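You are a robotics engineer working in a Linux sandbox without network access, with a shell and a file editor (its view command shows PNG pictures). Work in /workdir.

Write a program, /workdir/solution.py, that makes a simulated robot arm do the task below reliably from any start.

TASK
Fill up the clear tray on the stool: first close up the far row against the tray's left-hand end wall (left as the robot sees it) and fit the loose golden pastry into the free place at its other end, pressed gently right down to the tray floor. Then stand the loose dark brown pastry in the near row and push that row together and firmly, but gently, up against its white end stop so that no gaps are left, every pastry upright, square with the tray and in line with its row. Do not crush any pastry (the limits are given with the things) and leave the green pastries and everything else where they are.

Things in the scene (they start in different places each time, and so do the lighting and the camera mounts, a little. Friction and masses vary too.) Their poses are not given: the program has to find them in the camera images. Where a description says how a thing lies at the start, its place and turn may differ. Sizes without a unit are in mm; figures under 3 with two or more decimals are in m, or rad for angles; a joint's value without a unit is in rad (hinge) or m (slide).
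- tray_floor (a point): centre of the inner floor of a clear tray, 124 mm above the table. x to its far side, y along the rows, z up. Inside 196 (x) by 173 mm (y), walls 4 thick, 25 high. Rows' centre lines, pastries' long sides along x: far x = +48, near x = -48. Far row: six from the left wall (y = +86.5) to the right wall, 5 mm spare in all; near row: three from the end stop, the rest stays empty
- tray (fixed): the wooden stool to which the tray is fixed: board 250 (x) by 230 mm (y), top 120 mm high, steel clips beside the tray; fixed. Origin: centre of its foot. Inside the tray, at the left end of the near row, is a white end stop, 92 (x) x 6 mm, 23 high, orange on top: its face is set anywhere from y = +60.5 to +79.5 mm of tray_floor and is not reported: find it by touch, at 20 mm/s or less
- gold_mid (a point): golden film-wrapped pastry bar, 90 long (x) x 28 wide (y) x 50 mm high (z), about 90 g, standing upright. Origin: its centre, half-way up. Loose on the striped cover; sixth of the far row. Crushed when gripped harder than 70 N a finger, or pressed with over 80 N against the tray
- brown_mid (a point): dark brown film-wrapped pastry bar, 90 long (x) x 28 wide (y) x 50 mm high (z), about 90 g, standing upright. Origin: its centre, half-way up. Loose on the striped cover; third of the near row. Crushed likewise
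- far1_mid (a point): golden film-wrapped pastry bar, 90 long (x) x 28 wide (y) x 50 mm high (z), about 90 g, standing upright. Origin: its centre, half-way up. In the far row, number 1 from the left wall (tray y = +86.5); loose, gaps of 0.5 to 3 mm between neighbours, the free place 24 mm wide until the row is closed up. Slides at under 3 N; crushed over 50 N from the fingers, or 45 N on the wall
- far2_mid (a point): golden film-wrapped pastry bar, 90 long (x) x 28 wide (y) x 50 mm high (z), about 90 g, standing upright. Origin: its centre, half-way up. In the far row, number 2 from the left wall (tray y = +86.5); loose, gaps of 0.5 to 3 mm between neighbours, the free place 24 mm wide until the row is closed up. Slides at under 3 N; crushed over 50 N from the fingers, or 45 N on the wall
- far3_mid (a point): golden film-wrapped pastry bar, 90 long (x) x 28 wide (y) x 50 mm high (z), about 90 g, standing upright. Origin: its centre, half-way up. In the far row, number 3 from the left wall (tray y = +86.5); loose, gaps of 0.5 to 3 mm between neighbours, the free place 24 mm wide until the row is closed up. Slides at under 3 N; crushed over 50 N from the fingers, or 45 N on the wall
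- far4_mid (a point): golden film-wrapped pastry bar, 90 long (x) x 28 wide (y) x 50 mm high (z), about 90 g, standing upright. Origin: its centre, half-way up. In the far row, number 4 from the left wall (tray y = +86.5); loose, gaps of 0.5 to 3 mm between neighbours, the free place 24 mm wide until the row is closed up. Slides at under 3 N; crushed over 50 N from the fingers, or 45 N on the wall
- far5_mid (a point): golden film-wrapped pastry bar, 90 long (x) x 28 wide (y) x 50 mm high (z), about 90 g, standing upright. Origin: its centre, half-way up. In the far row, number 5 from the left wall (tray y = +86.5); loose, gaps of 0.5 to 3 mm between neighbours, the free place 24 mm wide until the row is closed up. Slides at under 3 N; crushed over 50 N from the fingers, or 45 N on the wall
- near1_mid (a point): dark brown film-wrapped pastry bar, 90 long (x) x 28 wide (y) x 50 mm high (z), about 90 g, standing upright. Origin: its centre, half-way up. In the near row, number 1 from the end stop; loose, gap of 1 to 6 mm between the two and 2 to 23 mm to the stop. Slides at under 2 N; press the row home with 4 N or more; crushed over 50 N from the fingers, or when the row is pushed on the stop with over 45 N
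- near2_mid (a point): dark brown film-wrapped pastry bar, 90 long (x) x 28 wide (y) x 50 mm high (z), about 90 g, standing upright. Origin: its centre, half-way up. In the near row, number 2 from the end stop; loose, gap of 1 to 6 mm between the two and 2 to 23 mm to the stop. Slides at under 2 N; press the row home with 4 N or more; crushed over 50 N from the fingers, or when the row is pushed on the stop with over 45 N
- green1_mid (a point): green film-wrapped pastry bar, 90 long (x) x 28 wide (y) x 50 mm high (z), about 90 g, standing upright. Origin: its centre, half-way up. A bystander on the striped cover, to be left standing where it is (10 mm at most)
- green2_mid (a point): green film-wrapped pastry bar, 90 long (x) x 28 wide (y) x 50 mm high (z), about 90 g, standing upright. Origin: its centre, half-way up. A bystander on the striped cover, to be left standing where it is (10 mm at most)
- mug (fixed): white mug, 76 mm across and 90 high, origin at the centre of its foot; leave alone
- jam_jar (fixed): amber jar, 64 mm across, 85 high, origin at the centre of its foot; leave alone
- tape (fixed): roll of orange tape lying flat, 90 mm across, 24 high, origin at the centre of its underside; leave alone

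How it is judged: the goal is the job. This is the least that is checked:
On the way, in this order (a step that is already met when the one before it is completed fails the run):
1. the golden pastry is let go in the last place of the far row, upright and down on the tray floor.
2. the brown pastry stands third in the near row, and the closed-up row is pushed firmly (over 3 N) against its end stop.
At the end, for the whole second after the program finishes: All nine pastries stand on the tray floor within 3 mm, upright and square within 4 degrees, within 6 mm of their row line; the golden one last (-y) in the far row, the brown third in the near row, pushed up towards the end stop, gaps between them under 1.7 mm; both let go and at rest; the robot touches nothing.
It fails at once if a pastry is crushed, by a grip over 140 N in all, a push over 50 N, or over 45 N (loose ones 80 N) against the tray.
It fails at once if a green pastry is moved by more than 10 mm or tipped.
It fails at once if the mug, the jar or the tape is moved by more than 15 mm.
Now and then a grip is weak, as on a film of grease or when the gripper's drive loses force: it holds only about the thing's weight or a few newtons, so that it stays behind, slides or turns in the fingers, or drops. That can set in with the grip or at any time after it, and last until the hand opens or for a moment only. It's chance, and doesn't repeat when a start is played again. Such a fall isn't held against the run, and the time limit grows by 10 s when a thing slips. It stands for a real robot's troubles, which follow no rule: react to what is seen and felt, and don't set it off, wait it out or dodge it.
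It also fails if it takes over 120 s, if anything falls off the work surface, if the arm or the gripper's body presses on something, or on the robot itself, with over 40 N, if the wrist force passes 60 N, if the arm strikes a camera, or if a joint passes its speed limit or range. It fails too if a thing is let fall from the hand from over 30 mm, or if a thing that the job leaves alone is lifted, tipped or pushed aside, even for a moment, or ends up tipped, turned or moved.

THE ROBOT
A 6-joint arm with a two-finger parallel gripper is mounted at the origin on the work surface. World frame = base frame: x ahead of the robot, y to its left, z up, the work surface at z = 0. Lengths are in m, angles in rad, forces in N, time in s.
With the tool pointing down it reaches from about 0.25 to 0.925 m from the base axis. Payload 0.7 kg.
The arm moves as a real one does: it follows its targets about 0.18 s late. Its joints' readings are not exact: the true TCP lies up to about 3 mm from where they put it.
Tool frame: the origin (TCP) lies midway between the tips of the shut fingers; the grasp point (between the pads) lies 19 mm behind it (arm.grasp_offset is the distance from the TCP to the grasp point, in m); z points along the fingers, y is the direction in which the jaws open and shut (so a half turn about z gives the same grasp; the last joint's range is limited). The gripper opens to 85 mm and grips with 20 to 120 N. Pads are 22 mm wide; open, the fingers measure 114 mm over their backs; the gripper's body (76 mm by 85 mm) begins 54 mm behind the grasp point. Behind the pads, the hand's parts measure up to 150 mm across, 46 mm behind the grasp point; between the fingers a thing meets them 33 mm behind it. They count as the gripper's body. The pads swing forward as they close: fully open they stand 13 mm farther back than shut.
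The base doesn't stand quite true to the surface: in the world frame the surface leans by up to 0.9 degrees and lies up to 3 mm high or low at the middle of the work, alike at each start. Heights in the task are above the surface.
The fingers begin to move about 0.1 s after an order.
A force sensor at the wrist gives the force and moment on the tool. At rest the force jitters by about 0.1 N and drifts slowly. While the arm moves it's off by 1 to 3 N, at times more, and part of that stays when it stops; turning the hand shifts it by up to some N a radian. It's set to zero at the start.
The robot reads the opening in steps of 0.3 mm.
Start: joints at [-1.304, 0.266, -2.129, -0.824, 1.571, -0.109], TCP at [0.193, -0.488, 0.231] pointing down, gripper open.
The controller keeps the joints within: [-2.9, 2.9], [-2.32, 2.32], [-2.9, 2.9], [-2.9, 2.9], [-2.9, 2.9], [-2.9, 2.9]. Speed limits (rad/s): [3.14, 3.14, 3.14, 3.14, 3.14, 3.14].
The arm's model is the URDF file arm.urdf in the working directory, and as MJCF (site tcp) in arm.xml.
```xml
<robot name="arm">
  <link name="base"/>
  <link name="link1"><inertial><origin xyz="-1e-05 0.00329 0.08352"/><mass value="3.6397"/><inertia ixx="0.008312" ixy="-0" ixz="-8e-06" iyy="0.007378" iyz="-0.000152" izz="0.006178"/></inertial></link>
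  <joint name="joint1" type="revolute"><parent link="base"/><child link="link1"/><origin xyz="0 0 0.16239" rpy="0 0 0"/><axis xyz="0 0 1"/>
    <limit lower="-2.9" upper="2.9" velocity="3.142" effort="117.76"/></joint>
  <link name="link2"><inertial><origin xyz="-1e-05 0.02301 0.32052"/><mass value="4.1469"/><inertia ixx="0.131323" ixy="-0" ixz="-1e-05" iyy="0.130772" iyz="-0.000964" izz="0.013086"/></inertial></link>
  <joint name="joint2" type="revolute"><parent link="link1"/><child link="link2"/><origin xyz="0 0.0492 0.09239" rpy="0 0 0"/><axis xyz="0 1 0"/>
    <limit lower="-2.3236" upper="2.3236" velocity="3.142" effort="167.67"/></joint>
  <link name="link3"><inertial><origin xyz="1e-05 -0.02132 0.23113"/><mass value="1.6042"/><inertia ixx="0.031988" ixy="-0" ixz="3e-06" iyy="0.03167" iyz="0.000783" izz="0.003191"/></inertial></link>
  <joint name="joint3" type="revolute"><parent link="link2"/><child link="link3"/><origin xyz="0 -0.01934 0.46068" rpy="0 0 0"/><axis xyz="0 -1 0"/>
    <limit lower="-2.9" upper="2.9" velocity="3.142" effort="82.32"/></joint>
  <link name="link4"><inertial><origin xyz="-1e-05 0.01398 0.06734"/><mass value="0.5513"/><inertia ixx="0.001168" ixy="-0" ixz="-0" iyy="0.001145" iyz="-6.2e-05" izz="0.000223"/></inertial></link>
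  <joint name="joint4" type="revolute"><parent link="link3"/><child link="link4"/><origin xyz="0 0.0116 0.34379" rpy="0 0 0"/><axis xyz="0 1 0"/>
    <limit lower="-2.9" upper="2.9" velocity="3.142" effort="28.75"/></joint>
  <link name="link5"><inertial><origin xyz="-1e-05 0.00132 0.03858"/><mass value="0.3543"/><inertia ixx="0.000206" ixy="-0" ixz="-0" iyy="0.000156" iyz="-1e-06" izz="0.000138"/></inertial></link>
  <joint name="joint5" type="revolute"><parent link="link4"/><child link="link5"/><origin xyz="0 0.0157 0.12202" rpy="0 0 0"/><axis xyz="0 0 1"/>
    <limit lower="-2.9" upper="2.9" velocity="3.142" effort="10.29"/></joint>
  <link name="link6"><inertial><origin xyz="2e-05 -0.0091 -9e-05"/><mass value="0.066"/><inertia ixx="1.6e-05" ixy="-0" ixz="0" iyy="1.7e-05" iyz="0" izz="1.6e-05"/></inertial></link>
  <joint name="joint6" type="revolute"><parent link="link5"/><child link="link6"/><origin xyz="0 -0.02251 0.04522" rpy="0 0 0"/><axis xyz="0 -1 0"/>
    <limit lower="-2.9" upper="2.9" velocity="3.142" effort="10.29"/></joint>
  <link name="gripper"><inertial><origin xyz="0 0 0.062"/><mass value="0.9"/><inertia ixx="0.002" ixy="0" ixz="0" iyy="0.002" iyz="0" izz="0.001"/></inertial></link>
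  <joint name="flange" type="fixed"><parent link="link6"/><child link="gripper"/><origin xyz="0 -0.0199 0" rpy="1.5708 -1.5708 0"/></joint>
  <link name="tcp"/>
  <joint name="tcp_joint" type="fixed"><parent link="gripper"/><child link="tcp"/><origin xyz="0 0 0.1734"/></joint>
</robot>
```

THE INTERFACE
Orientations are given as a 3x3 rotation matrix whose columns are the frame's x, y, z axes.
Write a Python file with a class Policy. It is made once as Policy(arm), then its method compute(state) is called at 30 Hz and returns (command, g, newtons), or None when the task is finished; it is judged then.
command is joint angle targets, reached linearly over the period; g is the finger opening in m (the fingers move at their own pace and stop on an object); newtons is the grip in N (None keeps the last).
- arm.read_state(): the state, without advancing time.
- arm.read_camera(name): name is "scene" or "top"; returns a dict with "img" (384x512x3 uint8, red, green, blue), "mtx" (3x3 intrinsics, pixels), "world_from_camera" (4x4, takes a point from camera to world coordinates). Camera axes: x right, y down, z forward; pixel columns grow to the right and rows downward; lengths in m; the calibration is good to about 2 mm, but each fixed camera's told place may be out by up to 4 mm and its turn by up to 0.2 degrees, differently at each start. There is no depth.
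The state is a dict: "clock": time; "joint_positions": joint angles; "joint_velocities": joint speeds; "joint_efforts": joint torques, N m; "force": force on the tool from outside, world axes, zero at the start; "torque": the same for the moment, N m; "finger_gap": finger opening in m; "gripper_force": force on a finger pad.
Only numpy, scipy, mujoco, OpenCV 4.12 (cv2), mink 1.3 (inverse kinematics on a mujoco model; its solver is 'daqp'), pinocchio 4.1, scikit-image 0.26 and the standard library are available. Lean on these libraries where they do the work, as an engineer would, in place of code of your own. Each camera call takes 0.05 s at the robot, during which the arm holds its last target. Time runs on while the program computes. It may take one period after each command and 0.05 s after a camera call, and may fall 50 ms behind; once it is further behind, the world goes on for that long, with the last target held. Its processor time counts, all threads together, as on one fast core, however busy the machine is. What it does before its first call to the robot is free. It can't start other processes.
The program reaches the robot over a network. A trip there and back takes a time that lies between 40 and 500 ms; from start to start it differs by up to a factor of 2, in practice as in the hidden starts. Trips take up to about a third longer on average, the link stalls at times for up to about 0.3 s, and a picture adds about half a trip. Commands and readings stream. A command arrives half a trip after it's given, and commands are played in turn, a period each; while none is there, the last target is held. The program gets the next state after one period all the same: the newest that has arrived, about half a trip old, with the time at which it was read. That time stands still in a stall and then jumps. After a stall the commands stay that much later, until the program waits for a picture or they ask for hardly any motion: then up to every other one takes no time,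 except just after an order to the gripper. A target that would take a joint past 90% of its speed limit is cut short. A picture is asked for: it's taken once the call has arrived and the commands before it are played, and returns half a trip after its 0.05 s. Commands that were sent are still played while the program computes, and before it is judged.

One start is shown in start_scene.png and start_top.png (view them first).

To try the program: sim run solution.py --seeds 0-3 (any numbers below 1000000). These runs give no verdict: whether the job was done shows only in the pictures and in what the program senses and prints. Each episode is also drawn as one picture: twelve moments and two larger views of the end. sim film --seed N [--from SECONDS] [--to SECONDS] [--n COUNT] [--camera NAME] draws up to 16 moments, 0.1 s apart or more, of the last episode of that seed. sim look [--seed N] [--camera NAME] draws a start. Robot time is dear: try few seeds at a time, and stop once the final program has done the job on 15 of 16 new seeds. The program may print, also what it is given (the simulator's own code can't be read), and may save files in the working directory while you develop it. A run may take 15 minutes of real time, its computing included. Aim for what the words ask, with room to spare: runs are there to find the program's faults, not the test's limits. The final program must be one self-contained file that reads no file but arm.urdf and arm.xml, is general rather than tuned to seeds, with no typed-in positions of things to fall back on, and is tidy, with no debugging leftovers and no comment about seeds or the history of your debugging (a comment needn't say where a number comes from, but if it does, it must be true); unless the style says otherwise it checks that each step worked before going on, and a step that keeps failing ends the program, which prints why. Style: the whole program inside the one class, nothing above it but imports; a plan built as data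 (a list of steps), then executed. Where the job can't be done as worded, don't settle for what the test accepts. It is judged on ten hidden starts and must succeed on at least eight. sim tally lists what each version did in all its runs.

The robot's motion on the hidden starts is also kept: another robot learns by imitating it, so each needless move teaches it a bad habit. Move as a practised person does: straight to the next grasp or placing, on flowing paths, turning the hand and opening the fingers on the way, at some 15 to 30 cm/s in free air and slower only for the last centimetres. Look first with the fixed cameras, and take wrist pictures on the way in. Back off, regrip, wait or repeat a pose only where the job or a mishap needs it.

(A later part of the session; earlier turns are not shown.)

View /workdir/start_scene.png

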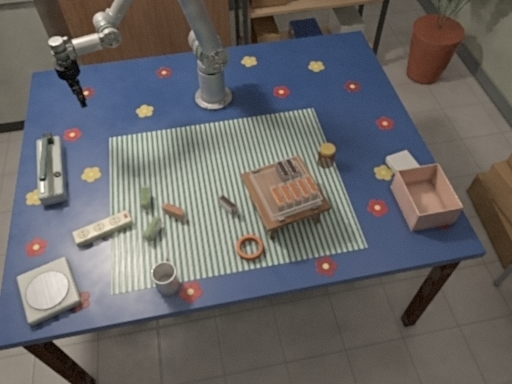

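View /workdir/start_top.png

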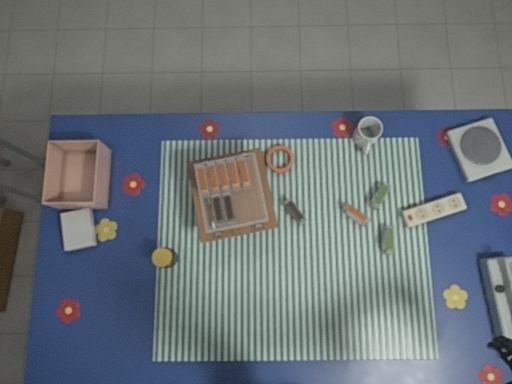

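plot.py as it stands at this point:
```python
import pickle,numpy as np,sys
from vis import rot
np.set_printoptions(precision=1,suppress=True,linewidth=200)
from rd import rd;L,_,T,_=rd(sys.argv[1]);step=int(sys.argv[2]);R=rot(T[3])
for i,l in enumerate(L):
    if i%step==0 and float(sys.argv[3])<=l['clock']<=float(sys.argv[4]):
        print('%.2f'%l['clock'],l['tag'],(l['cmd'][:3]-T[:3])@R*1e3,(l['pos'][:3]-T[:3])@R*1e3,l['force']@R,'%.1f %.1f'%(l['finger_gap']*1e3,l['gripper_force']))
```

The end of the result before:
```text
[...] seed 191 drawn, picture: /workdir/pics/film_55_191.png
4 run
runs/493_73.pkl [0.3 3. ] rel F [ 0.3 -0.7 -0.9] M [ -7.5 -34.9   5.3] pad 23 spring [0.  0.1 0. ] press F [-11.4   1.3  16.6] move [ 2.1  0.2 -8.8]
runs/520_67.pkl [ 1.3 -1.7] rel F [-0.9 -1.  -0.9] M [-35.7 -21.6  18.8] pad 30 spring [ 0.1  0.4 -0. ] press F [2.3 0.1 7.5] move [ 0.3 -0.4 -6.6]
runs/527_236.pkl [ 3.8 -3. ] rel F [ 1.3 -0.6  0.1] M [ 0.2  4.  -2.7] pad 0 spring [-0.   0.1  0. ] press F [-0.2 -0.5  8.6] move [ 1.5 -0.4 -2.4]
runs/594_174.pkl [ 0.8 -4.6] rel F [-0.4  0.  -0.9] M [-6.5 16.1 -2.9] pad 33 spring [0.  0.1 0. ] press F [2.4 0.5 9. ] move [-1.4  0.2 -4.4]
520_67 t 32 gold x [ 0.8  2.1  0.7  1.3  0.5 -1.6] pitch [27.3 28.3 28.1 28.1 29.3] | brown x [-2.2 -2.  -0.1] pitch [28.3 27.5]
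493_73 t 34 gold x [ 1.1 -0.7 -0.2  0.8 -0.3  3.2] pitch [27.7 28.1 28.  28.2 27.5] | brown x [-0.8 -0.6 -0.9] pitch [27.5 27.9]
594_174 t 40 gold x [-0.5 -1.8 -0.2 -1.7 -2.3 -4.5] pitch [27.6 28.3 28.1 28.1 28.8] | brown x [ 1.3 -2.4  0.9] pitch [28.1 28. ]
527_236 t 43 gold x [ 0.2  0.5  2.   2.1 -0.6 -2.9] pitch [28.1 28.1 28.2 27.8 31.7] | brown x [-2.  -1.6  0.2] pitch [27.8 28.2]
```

```bash
cd /workdir && python plot.py 527_236 4 3.5 29 | cut -c1-130
```

View /workdir/pics/film_55_148.png

```text
3.54 pick gold [ -94.5 -479.6  -91.4] [ -93.  -483.   -51.6] [ 1.3  1.1 -0.6] 48.1 0.0
3.67 pick gold [ -94.5 -479.6  -92.6] [ -93.  -482.6  -69.4] [0.9 1.3 0.5] 48.1 0.0
3.78 pick gold [ -94.5 -479.6  -92.6] [ -93.4 -482.   -78.8] [ 0.9  1.2 -0.1] 48.1 0.0
3.93 pick gold [ -94.5 -479.6  -92.6] [ -94.  -480.7  -87.3] [1.  0.7 0.2] 48.1 0.0
4.45 close far row [ -94.5 -479.6  -91.9] [ -94.  -480.   -91.9] [1.  1.3 1.9] 27.3 31.5
4.62 close far row [ -94.5 -479.6  -82.9] [ -94.  -479.9  -91.9] [1.  1.4 2.6] 27.3 31.5
4.75 close far row [ -94.5 -479.6  -61.1] [ -94. -480.  -92.] [0.1 2.1 6.7] 27.3 32.0
4.88 close far row [ -94.2 -479.   -31.9] [ -94. -480.  -92.] [0.1 1.9 6.6] 27.3 32.0
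5.00 close far row [ -91.5 -471.8   -9.1] [ -95.6 -478.7  -91.2] [ 1.6  1.1 -2. ] 27.3 31.2
5.13 close far row [ -86.1 -457.6    6.6] [ -96.5 -478.   -76.7] [ 0.9  1.1 -1.2] 27.3 31.2
5.28 close far row [ -78.  -436.6   16.4] [ -98.  -476.3  -50.7] [ 0.6  1.2 -1.1] 27.3 31.2
5.38 close far row [ -66.7 -407.3   22.9] [ -96.8 -473.9  -31.2] [ 1.5  0.2 -0.3] 27.3 31.2
5.53 close far row [ -55.  -376.8   29.5] [ -92.4 -463.5   -8.1] [0.9 0.8 0.1] 27.3 31.2
5.61 close far row [ -43.3 -346.4   36. ] [ -88.7 -453.9    1.1] [ 1.5  0.3 -0.6] 27.3 31.2
5.77 close far row [ -31.6 -315.9   42.6] [ -77.9 -428.3   13.1] [ 0.5  0.1 -1.1] 27.3 31.2
5.90 close far row [ -19.9 -285.5   49.1] [ -66.7 -400.    20.2] [ 1.2  0.7 -0.9] 27.3 31.2
6.06 close far row [  -8.2 -255.    55.7] [ -54.1 -363.8   27.1] [ 1.   0.1 -0.5] 27.3 31.2
6.22 close far row [   3.5 -224.6   62.2] [ -40.2 -328.    34.9] [ 1.3  1.2 -0.3] 27.3 31.2
6.34 close far row [  15.2 -194.2   68.8] [ -29.3 -299.8   40.9] [ 1.   0.8 -0.3] 27.3 31.2
6.47 close far row [  26.9 -163.7   75.3] [ -18.9 -272.7   46.7] [ 1.4 -0.4 -0.5] 27.3 31.2
6.62 close far row [  37.8 -133.2   80.1] [  -5.9 -239.3   53.8] [ 0.6  0.6 -1.1] 27.3 31.2
6.75 close far row [  44.1 -109.6   79.6] [   5.6 -209.8   60.7] [1.2 0.  0.4] 27.3 31.1
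6.88 close far row [ 45.5 -95.4  74.2] [  15.8 -183.8   68.3] [ 1.2  0.2 -0.9] 27.3 31.1
7.02 close far row [ 45.5 -87.4  69.7] [  28.2 -152.4   76.2] [1.5 0.2 0.1] 27.3 31.1
7.15 close far row [ 45.5 -82.8  67. ] [  36.9 -125.1   78.8] [ 1.9  0.2 -0.6] 27.3 31.1
7.28 close far row [ 45.5 -80.5  65.7] [  40.8 -105.3   76.1] [ 2.1  0.1 -0.6] 27.3 31.1
7.42 close far row [ 45.5 -78.1  65.7] [ 41.5 -93.3  70.9] [ 1.2 -0.3 -1.2] 27.3 31.2
7.54 close far row [ 45.5 -75.7  65.7] [ 43.5 -86.7  68.2] [ 1.3 -0.  -0.8] 27.3 31.1
7.67 close far row [ 45.5 -73.3  65.7] [ 44.4 -82.7  66.3] [ 1.1 -0.2 -0.4] 27.3 31.2
7.81 close far row [ 45.5 -70.9  65.7] [ 45.  -80.   65.6] [ 1.2 -0.2 -0.9] 27.3 31.2
7.95 close far row [ 45.5 -68.5  65.7] [ 45.3 -77.3  65.7] [ 1.  -0.5 -0.8] 27.3 31.2
8.08 close far row [ 45.5 -68.4  65.7] [ 45.5 -74.8  65.8] [ 0.9 -0.  -0.8] 27.3 31.2
8.22 close far row [ 45.5 -68.4  65.7] [ 45.6 -72.3  65.8] [ 0.6 -0.4 -0.4] 27.3 31.2
8.23 close far row [ 45.5 -68.4  65.7] [ 45.7 -72.   65.9] [ 0.5 -0.5 -0.5] 27.3 31.2
8.23 close far row [ 45.5 -68.4  65.7] [ 45.7 -72.   65.9] [ 0.5 -0.5 -0.5] 27.3 31.2
8.61 close far row [ 45.5 -67.3  65.7] [ 45.9 -68.4  66. ] [ 1.  -1.2 -0.5] 27.3 31.2
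8.74 fit gold [ 45.5 -66.9  65.2] [ 45.8 -68.5  65.9] [ 1.3 -0.8 -0.6] 27.3 31.2
8.85 fit gold [ 45.5 -66.9  64.1] [ 45.7 -68.5  65.8] [ 1.  -0.8 -0.5] 27.3 31.2
9.00 fit gold [ 45.5 -66.9  63. ] [ 45.4 -67.9  65.8] [ 1.4 -1.1 -0.5] 27.3 31.2
9.13 fit gold [ 45.5 -66.9  62.5] [ 45.5 -67.1  65.6] [ 1.2 -0.9 -0.3] 27.3 31.2
9.28 fit gold [ 45.5 -66.9  61.5] [ 45.3 -66.9  64.4] [ 1.1 -1.  -0.4] 27.3 31.2
9.42 fit gold [ 45.5 -66.9  60.7] [ 45.8 -66.9  63.7] [ 0.8 -0.9 -0.7] 27.3 31.2
9.53 fit gold [ 45.5 -66.9  60.5] [ 46.3 -66.8  63.5] [ 0.5 -1.  -0.9] 27.3 31.2
9.68 fit gold [ 45.5 -66.9  60.3] [ 46.9 -66.7  63.3] [ 1.  -1.1 -0.4] 27.3 31.2
9.80 fit gold [ 45.5 -66.9  59.5] [ 46.8 -66.7  62.4] [ 1.5 -0.6 -0.3] 27.3 31.2
9.91 fit gold [ 45.5 -66.9  58.5] [ 46.1 -66.8  61.3] [ 1.  -0.  -0.7] 27.3 31.2
10.07 fit gold [ 45.5 -66.9  57.6] [ 45.8 -66.8  60.6] [ 1.  -0.3 -0.4] 27.3 31.2
10.16 fit gold [ 45.5 -66.9  57.3] [ 45.7 -66.8  60.3] [ 0.9 -0.3 -0.6] 27.3 31.2
10.33 fit gold [ 45.5 -66.9  56.3] [ 45.5 -66.9  59. ] [ 1.   0.  -0.7] 27.3 31.2
10.47 fit gold [ 45.5 -66.9  55.2] [ 45.5 -66.9  57.9] [ 1.3 -0.1 -0.9] 27.3 31.2
10.61 fit gold [ 45.5 -66.9  54.4] [ 45.5 -66.9  57.4] [ 1.1 -0.4 -0.7] 27.3 31.2
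10.75 fit gold [ 45.5 -66.9  53.6] [ 45.5 -66.9  56.6] [ 1.1 -0.1 -0.4] 27.3 31.2
10.82 fit gold [ 45.5 -66.9  53. ] [ 45.5 -66.9  56. ] [ 1.  -0.4 -0.5] 27.3 31.2
11.02 fit gold [ 45.5 -66.1  53. ] [ 45.4 -66.9  54.6] [ 1.2 -0.4 -0.7] 27.3 31.2
11.14 fit gold [ 45.5 -65.   53. ] [ 45.5 -66.9  53.9] [ 0.9 -0.3 -0.6] 27.3 31.2
11.28 fit gold [ 45.5 -64.9  53. ] [ 45.5 -66.9  53.3] [ 1.1 -0.6 -0.6] 27.3 31.2
11.40 fit gold [ 45.5 -64.3  53. ] [ 45.4 -66.4  53. ] [ 1.4 -1.  -0.4] 27.3 31.2
11.55 fit gold [ 45.5 -63.4  53. ] [ 45.2 -65.4  52.8] [ 1.3 -1.2 -0.4] 27.3 31.2
11.68 fit gold [ 45.5 -63.1  53. ] [ 45.1 -65.1  52.7] [ 1.1 -2.5  0.1] 27.3 31.3
11.79 fit gold [ 45.5 -63.   53. ] [ 45.1 -65.   52.7] [ 1.2 -3.8  0.2] 27.3 31.3
11.94 fit gold [ 45.5 -70.3  53. ] [ 45.  -64.8  52.5] [ 1.2 -6.2  0.5] 27.3 31.3
12.03 fit gold [ 45.5 -65.5  53. ] [ 45.  -64.7  52.5] [ 1.  -7.   0.6] 27.3 31.3
12.22 fit gold [ 45.5 -65.5  53. ] [ 45.  -64.7  52.4] [ 1.2 -7.4  0.5] 27.3 31.3
12.32 fit gold [ 45.5 -65.5  53. ] [ 45.  -64.8  52.4] [ 1.4 -1.4 -0.8] 27.3 31.2
12.47 fit gold [ 45.5 -65.5  53. ] [ 45.2 -65.1  52.5] [ 1.4 -0.5 -0.6] 27.3 31.2
12.55 fit gold [ 45.5 -65.5  53. ] [ 45.2 -65.1  52.5] [ 1.2 -0.5 -0.6] 27.3 31.2
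12.70 fit gold [ 45.5 -65.5  53. ] [ 45.2 -65.1  52.5] [ 1.  -0.8 -0.5] 27.3 31.2
12.84 fit gold [ 45.5 -65.5  53. ] [ 45.2 -65.2  52.5] [ 0.8 -0.8 -0.6] 27.3 31.2
12.85 press gold [ 45.5 -65.5  53. ] [ 45.2 -65.1  52.5] [ 0.9 -1.  -0.5] 27.3 31.2
13.09 press gold [ 45.5 -65.5  53. ] [ 45.2 -65.   52.5] [ 1.  -0.1 -0. ] 33.8 0.0
13.22 press gold [ 45.5 -65.5  51.9] [ 45.2 -65.   52.5] [ 1.2 -0.1  0.3] 34.1 0.0
13.42 press gold [ 45.5 -65.5  50.9] [ 45.2 -65.   52.5] [ 1.3 -0.3  0. ] 34.1 0.0
13.53 press gold [ 45.5 -65.5  50.7] [ 45.2 -65.   52.5] [ 1.2 -0.2  0.2] 25.7 0.0
13.67 press gold [ 45.5 -65.5  50.5] [ 45.2 -65.1  52.5] [ 1.3 -0.3 -0.1] 4.4 0.0
13.80 press gold [ 45.5 -65.5  50.2] [ 45.2 -65.   52.5] [ 1.3 -0.2  0.2] 0.0 0.0
13.93 press gold [ 45.5 -65.5  50.1] [ 45.8 -65.4  53. ] [ 1.2 -0.3  0.2] 0.0 0.0
14.06 press gold [ 45.5 -65.5  50.1] [ 46.3 -65.5  53.1] [ 1.3 -0.2  0.3] 0.0 0.0
14.22 press gold [ 45.5 -65.5  49.7] [ 46.4 -65.5  51.9] [ 1.1 -0.5  0.3] 0.0 0.0
14.34 press gold [ 45.5 -65.5  48.9] [ 46.1 -65.5  51. ] [ 0.9 -0.5  0.1] 0.0 0.0
14.46 press gold [ 45.5 -65.5  48.5] [ 45.7 -65.5  50.4] [ 1.  -0.1  0.4] 0.0 0.0
14.62 press gold [ 45.5 -65.5  48.4] [ 45.8 -65.5  50.2] [ 0.2 -0.4  2.2] 0.0 0.9
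14.71 pick brown [ 45.5 -65.5  49.1] [ 46.1 -65.5  50.2] [-0.3 -0.4  4.5] 0.0 2.2
14.88 pick brown [ 45.5 -65.5  58.1] [ 46.5 -65.4  50.2] [-1.  -0.7  7.5] 0.0 3.6
15.00 pick brown [ 45.5 -67.   70.9] [ 46.7 -65.4  50.2] [-1.1 -0.8  7.8] 0.0 3.8
15.15 pick brown [ 46.2 -79.4  76.5] [ 46.7 -65.4  50.2] [-1.1 -0.5  7.9] 0.0 3.8
15.28 pick brown [  47.4 -104.    75.8] [ 43.7 -65.8  50.4] [ 0.9 -0.3 -0.6] 0.0 0.0
15.40 pick brown [  49.1 -136.9   70.1] [ 42.7 -66.2  59. ] [1.3 0.4 0.6] 0.0 0.0
15.53 pick brown [  50.8 -170.3   63.9] [ 45.3 -72.8  71.1] [0.8 0.2 1. ] 3.6 0.0
15.64 pick brown [  52.5 -203.7   57.7] [ 48.3 -86.5  76.1] [1.1 1.  1.1] 19.5 0.0
15.80 pick brown [  54.2 -237.1   51.5] [  50.3 -119.1   74.4] [ 1.3 -0.1 -0.1] 43.2 0.0
15.93 pick brown [  55.9 -270.5   45.3] [  52.3 -150.3   72.2] [1.4 1.  1.2] 48.1 0.0
16.08 pick brown [  57.6 -303.9   39.1] [  54.2 -187.3   65.7] [ 1.2 -0.3  0.7] 48.1 0.0
16.14 pick brown [  59.3 -337.2   32.9] [  54.9 -201.9   62.9] [0.8 0.3 1.4] 48.1 0.0
16.35 pick brown [  61.  -370.6   26.7] [  56.  -253.9   52.1] [ 2.  -0.5  0.7] 48.1 0.0
16.45 pick brown [  62.7 -404.    20.6] [  55.  -277.4   45.8] [ 1.2 -1.1  0.6] 48.1 0.0
16.62 pick brown [  64.4 -437.4   14.4] [  57.5 -306.8   41.5] [0.6 0.8 2.1] 48.1 0.0
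16.73 pick brown [  66.  -470.8    8.2] [  58.9 -331.4   37. ] [0.3 1.  0.6] 48.1 0.0
16.86 pick brown [  67.5 -498.1    1.8] [  60.6 -364.2   30.8] [0.8 0.3 0.7] 48.1 0.0
17.01 pick brown [  68.7 -515.8   -9.5] [  62.5 -401.8   23.8] [1.2 1.2 0.1] 48.1 0.0
17.11 pick brown [  69.6 -523.2  -26.7] [  63.8 -426.9   19.2] [0.8 1.1 0.2] 48.1 0.0
17.28 pick brown [  70.3 -519.9  -49.3] [  66.  -470.1   11.3] [0.3 0.7 0.1] 48.1 0.0
17.38 pick brown [  70.8 -511.9  -71.2] [  67.1 -491.     6.3] [1.4 0.5 0.6] 48.1 0.0
17.53 pick brown [  71.1 -507.2  -84.2] [  68.5 -512.8   -5.3] [ 1.2 -0.3  1.1] 48.1 0.0
17.68 pick brown [  71.2 -504.4  -91.8] [  69.2 -521.5  -24.4] [ 0.7 -0.1  0.2] 48.1 0.0
17.81 pick brown [  71.3 -502.8  -96.3] [  70.6 -522.4  -44.8] [1.3 0.9 0.8] 48.1 0.0
17.82 pick brown [  71.4 -502.2  -98. ] [  70.7 -522.4  -46.1] [1.4 0.6 0.6] 48.1 0.0
18.06 pick brown [  71.4 -502.2  -98. ] [  70.5 -513.   -78.9] [1.7 0.8 0.2] 48.1 0.0
18.19 pick brown [  71.4 -502.2  -98. ] [  70.9 -507.5  -88.8] [1.1 1.1 0.1] 48.1 0.0
18.33 pick brown [  71.4 -502.2  -98. ] [  71.3 -504.2  -94.6] [1.1 1.  0.2] 48.1 0.0
18.47 pick brown [  71.4 -502.2  -98. ] [  71.5 -502.8  -96.9] [1.4 1.3 0.1] 45.5 0.0
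18.59 stand brown [  71.4 -502.5  -97.2] [  71.7 -502.5  -97.3] [-5.5  0.7 19.1] 27.6 26.4
18.75 stand brown [  71.2 -505.5  -88.8] [  71.9 -502.6  -97.2] [1.  0.9 1.2] 27.3 31.7
18.84 stand brown [  70.7 -513.   -68.4] [  71.9 -502.6  -97.2] [1.1 1.1 1.4] 27.3 31.7
19.02 stand brown [  70.  -522.1  -41.5] [  71.9 -502.6  -97.2] [1.2 0.9 1.5] 27.3 31.7
19.15 stand brown [  68.  -522.2  -20.4] [  70.1 -501.3  -97. ] [1.8 1.  0.7] 27.3 31.6
19.26 stand brown [  64.2 -512.2   -4.4] [  68.4 -501.2  -88.8] [ 0.7  1.6 -1.7] 27.3 31.5
19.34 stand brown [  58.7 -491.7    6.7] [  69.4 -506.4  -74.2] [ 1.   1.2 -0.7] 27.3 31.5
19.54 stand brown [  51.6 -462.3   14.3] [  68.7 -516.2  -37.5] [ 0.9  0.5 -0.9] 27.3 31.5
19.68 stand brown [  43.8 -429.5   22.4] [  68.4 -515.8  -14.2] [2.2 0.9 0.2] 27.3 31.5
19.82 stand brown [  35.9 -396.8   30.5] [  60.7 -503.7    0.4] [ 0.   0.5 -0.1] 27.3 31.5
19.95 stand brown [  28.1 -364.    38.6] [  54.3 -479.9    9.6] [ 1.7 -0.2 -1.2] 27.3 31.5
20.08 stand brown [  20.2 -331.2   46.7] [  47.2 -449.    17.7] [1.8 0.6 0.8] 27.3 31.5
20.22 stand brown [  12.4 -298.5   54.8] [  39.7 -416.5   25.9] [ 0.9  0.7 -1.1] 27.3 31.5
20.32 stand brown [   4.5 -265.7   62.9] [  33.5 -389.9   32.5] [ 0.8  0.2 -0.8] 27.3 31.5
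20.48 stand brown [  -3.3 -232.9   71. ] [  25.2 -352.6   41.8] [ 2.6  1.3 -0.2] 27.3 31.5
20.60 stand brown [ -11.2 -200.2   79.1] [  18.  -322.1   49.3] [ 1.   1.1 -0.9] 27.3 31.5
20.73 stand brown [ -19.  -167.4   87.2] [  11.  -292.    56.7] [ 1.5 -0.2  0.2] 27.3 31.5
20.86 stand brown [ -26.8 -134.7   95.3] [   3.9 -262.1   64. ] [ 1.3  0.3 -1.1] 27.3 31.5
21.02 stand brown [ -34.7 -101.9  103.4] [  -5.1 -223.2   73.5] [ 1.8  0.1 -1.7] 27.3 31.5
21.15 stand brown [-42.2 -70.4 110.1] [ -12.9 -190.4   81.5] [ 0.6 -0.3 -0.7] 27.3 31.5
21.27 stand brown [-47.5 -48.2 109.5] [ -19.6 -161.6   88.5] [ 1.6 -0.9 -0. ] 27.3 31.5
21.42 stand brown [-49.9 -38.4 101.2] [ -28.3 -124.7   97.5] [ 0.4 -0.4 -1.4] 27.3 31.5
21.53 stand brown [-50.  -37.4  84.8] [-34.5 -96.1 105.4] [ 2.6 -0.2  0.7] 27.3 31.5
21.67 stand brown [-49.3 -37.4  71.2] [-43.3 -67.6 108.5] [ 1.5  0.3 -0.7] 27.3 31.5
21.81 stand brown [-47.9 -37.4  63.4] [-48.9 -48.3 107.3] [-0.6  0.3 -0.2] 27.3 31.5
21.93 stand brown [-46.6 -37.4  58.9] [-47.8 -40.7 100.8] [0.9 0.  0.4] 27.3 31.5
22.07 stand brown [-46.1 -37.4  57.3] [-47.8 -39.2  85.3] [ 0.9 -0.6 -0.5] 27.3 31.5
22.19 stand brown [-46.1 -37.4  57.3] [-47.2 -39.1  73.8] [ 1.  -0.4 -1. ] 27.3 31.5
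22.34 stand brown [-46.1 -37.4  57.3] [-46.3 -38.6  64.5] [ 1.1 -0.1 -0.6] 27.3 31.5
22.48 stand brown [-46.1 -37.4  57.1] [-46.  -37.9  59.5] [ 0.7 -0.   0. ] 27.3 31.5
22.59 stand brown [-46.1 -37.4  56. ] [-46.  -37.6  58.2] [ 0.9 -0.1 -0.4] 27.3 31.5
22.73 stand brown [-46.1 -37.4  54.9] [-46.  -37.4  57.7] [ 0.9 -0.1 -0.4] 27.3 31.5
22.85 stand brown [-46.1 -37.4  54.6] [-46.1 -37.4  57.6] [ 0.9 -0.3 -0.3] 27.3 31.5
23.02 stand brown [-46.1 -37.4  53.6] [-46.1 -37.4  56.5] [ 1.  -0.2 -0.2] 27.3 31.5
23.07 stand brown [-46.1 -37.4  53. ] [-46.1 -37.4  56. ] [ 0.7 -0.3 -0.3] 27.3 31.5
23.27 stand brown [-46.1 -37.4  51.9] [-46.2 -37.4  54.6] [ 0.9 -0.3 -0.3] 27.3 31.5
23.42 stand brown [-46.1 -37.4  50.8] [-46.1 -37.4  53.8] [ 1.2 -0.2  0.5] 27.3 31.6
23.54 stand brown [-46.1 -37.4  60.7] [-45.9 -37.3  53.5] [ 0.3 -0.6  2.9] 27.3 31.9
23.67 stand brown [-46.1 -37.4  60.7] [-45.7 -37.3  52.7] [ 3.3 -0.6  0. ] 27.3 31.4
23.76 stand brown [-46.1 -37.4  56.5] [-45.7 -37.4  51.8] [ 3.3 -0.4  0.1] 27.3 31.4
23.91 stand brown [-46.1 -37.4  56.5] [-45.8 -37.4  51.2] [ 5.1  0.1 -0.1] 27.3 31.3
24.05 stand brown [-46.1 -37.4  56.5] [-47.6 -37.9  54.8] [ 8.1 -0.2 -1.6] 27.3 30.7
24.22 stand brown [-46.1 -37.4  56.5] [-48.  -37.9  55. ] [ 1.1  0.1 -0.3] 27.3 31.3
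24.34 stand brown [-45.8 -37.4  56.5] [-48.  -37.9  55. ] [ 1.  -0.1 -0.6] 27.3 31.3
24.47 stand brown [-42.4 -37.4  56.5] [-47.8 -37.9  55.3] [ 0.9 -0.1 -0.4] 27.3 31.3
24.57 stand brown [-42.1 -37.4  55.7] [-47.3 -37.8  55.7] [ 1.  -0.1 -0.6] 27.3 31.3
24.75 stand brown [-42.1 -37.4  54.7] [-45.9 -37.4  56.7] [ 0.4 -0.  -0.6] 27.3 31.3
24.88 stand brown [-42.1 -37.4  54.3] [-42.9 -36.6  58.5] [ 1.1 -0.2  0.1] 27.3 31.3
24.94 stand brown [-42.1 -37.4  54.3] [-42.4 -36.5  58.2] [ 1.3 -0.3 -0.2] 27.3 31.3
25.14 stand brown [-42.1 -37.4  53.8] [-42.6 -36.5  55.3] [ 0.9 -0.  -0.6] 27.3 31.3
25.14 stand brown [-42.1 -37.4  52.7] [-42.6 -36.5  55.3] [ 0.9 -0.  -0.6] 27.3 31.3
25.37 stand brown [-42.1 -37.4  51.6] [-42.5 -36.5  54. ] [ 1.1  0.  -0.2] 27.3 31.3
25.55 stand brown [-42.1 -37.4  51.2] [-42.4 -36.4  54.3] [ 0.9 -0.2 -0.3] 27.3 31.3
25.68 stand brown [-42.1 -37.4  51.1] [-42.1 -36.4  54.1] [ 0.9 -0.  -0.3] 27.3 31.3
25.78 stand brown [-42.1 -37.4  50.4] [-41.8 -36.6  53.4] [ 0.9 -0.1 -0.1] 27.3 31.3
25.79 stand brown [-42.1 -37.4  50.4] [-41.8 -36.6  53.4] [ 0.8 -0.1 -0. ] 27.3 31.3
26.08 stand brown [-42.1 -37.4  49.7] [-41.1 -37.1  51.9] [ 0.9 -0.1 -0.2] 27.3 31.3
26.18 stand brown [-42.1 -37.4  47.3] [-41.  -37.2  51.8] [ 1.  -0.2 -0.3] 27.3 31.3
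26.34 stand brown [-42.1 -37.4  44.9] [-41.3 -37.2  51.3] [ 1.1 -0.1 -0.3] 27.3 31.3
26.48 stand brown [-42.1 -37.4  42.5] [-41.8 -37.3  50.5] [ 1.2 -0.3 -0.1] 27.3 31.3
26.61 stand brown [-42.1 -37.4  40.1] [-41.9 -37.4  49. ] [ 1.1 -0.4 -0.4] 27.3 31.3
26.73 stand brown [-42.1 -37.4  37.7] [-42.  -37.4  46.7] [ 1.   0.1 -0.3] 27.3 31.3
26.88 stand brown [-42.1 -37.4  35.3] [-42.1 -37.4  44.1] [ 1.3 -0.3 -0.3] 27.3 31.3
27.00 stand brown [-42.1 -37.4  32.9] [-42.1 -37.4  41.8] [ 1.  -0.2 -0.4] 27.3 31.3
27.14 stand brown [-42.1 -37.4  30.5] [-42.1 -37.4  39.3] [ 1.3 -0.1  0. ] 27.3 31.3
27.25 stand brown [-42.1 -37.4  30.3] [-42.1 -37.4  37.3] [ 0.8  0.2 -0.7] 27.3 31.3
27.42 stand brown [-42.1 -37.4  30.3] [-42.1 -37.4  34.3] [ 1.2 -0.1 -0.4] 27.3 31.3
27.54 stand brown [-42.1 -37.4  30.3] [-42.1 -37.4  32.1] [ 1.1 -0.  -0.5] 27.3 31.3
27.66 stand brown [-42.1 -37.4  29.2] [-42.2 -37.4  30.6] [ 0.9 -0.3 -0.4] 27.3 31.3
27.74 stand brown [-42.1 -37.4  28.6] [-42.2 -37.4  30.4] [ 1.1 -0.1 -0.5] 27.3 31.3
27.94 stand brown [-42.1 -37.4  28.6] [-42.1 -37.4  30.4] [ 0.8 -0.3 -0.4] 27.3 31.3
28.03 stand brown [-42.1 -37.4  28.3] [-42.1 -37.4  30.1] [ 0.9 -0.4  0.4] 27.3 31.4
28.20 stand brown [-42.1 -37.4  29.9] [-41.6 -37.3  29.8] [-0.5 -0.6  6.4] 27.3 32.2
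28.35 stand brown [-42.1 -37.4  29.9] [-41.4 -37.3  29.8] [-0.9 -0.8  7.4] 27.3 32.3
28.47 push near row [-42.1 -37.4  30.6] [-41.4 -37.2  29.8] [-1.  -0.8  7.9] 27.3 32.4
28.61 push near row [-42.1 -37.4  39.6] [-41.5 -37.3  29.6] [ 1.  -0.4  1.1] 33.0 0.0
28.67 push near row [-42.2 -37.5  57.9] [-41.8 -37.3  29.1] [ 1.1 -0.3  0.2] 34.1 0.0
28.87 push near row [-42.4 -38.8  64. ] [-42.5 -37.5  28. ] [ 1.1 -0.3  0.5] 34.1 0.0
```

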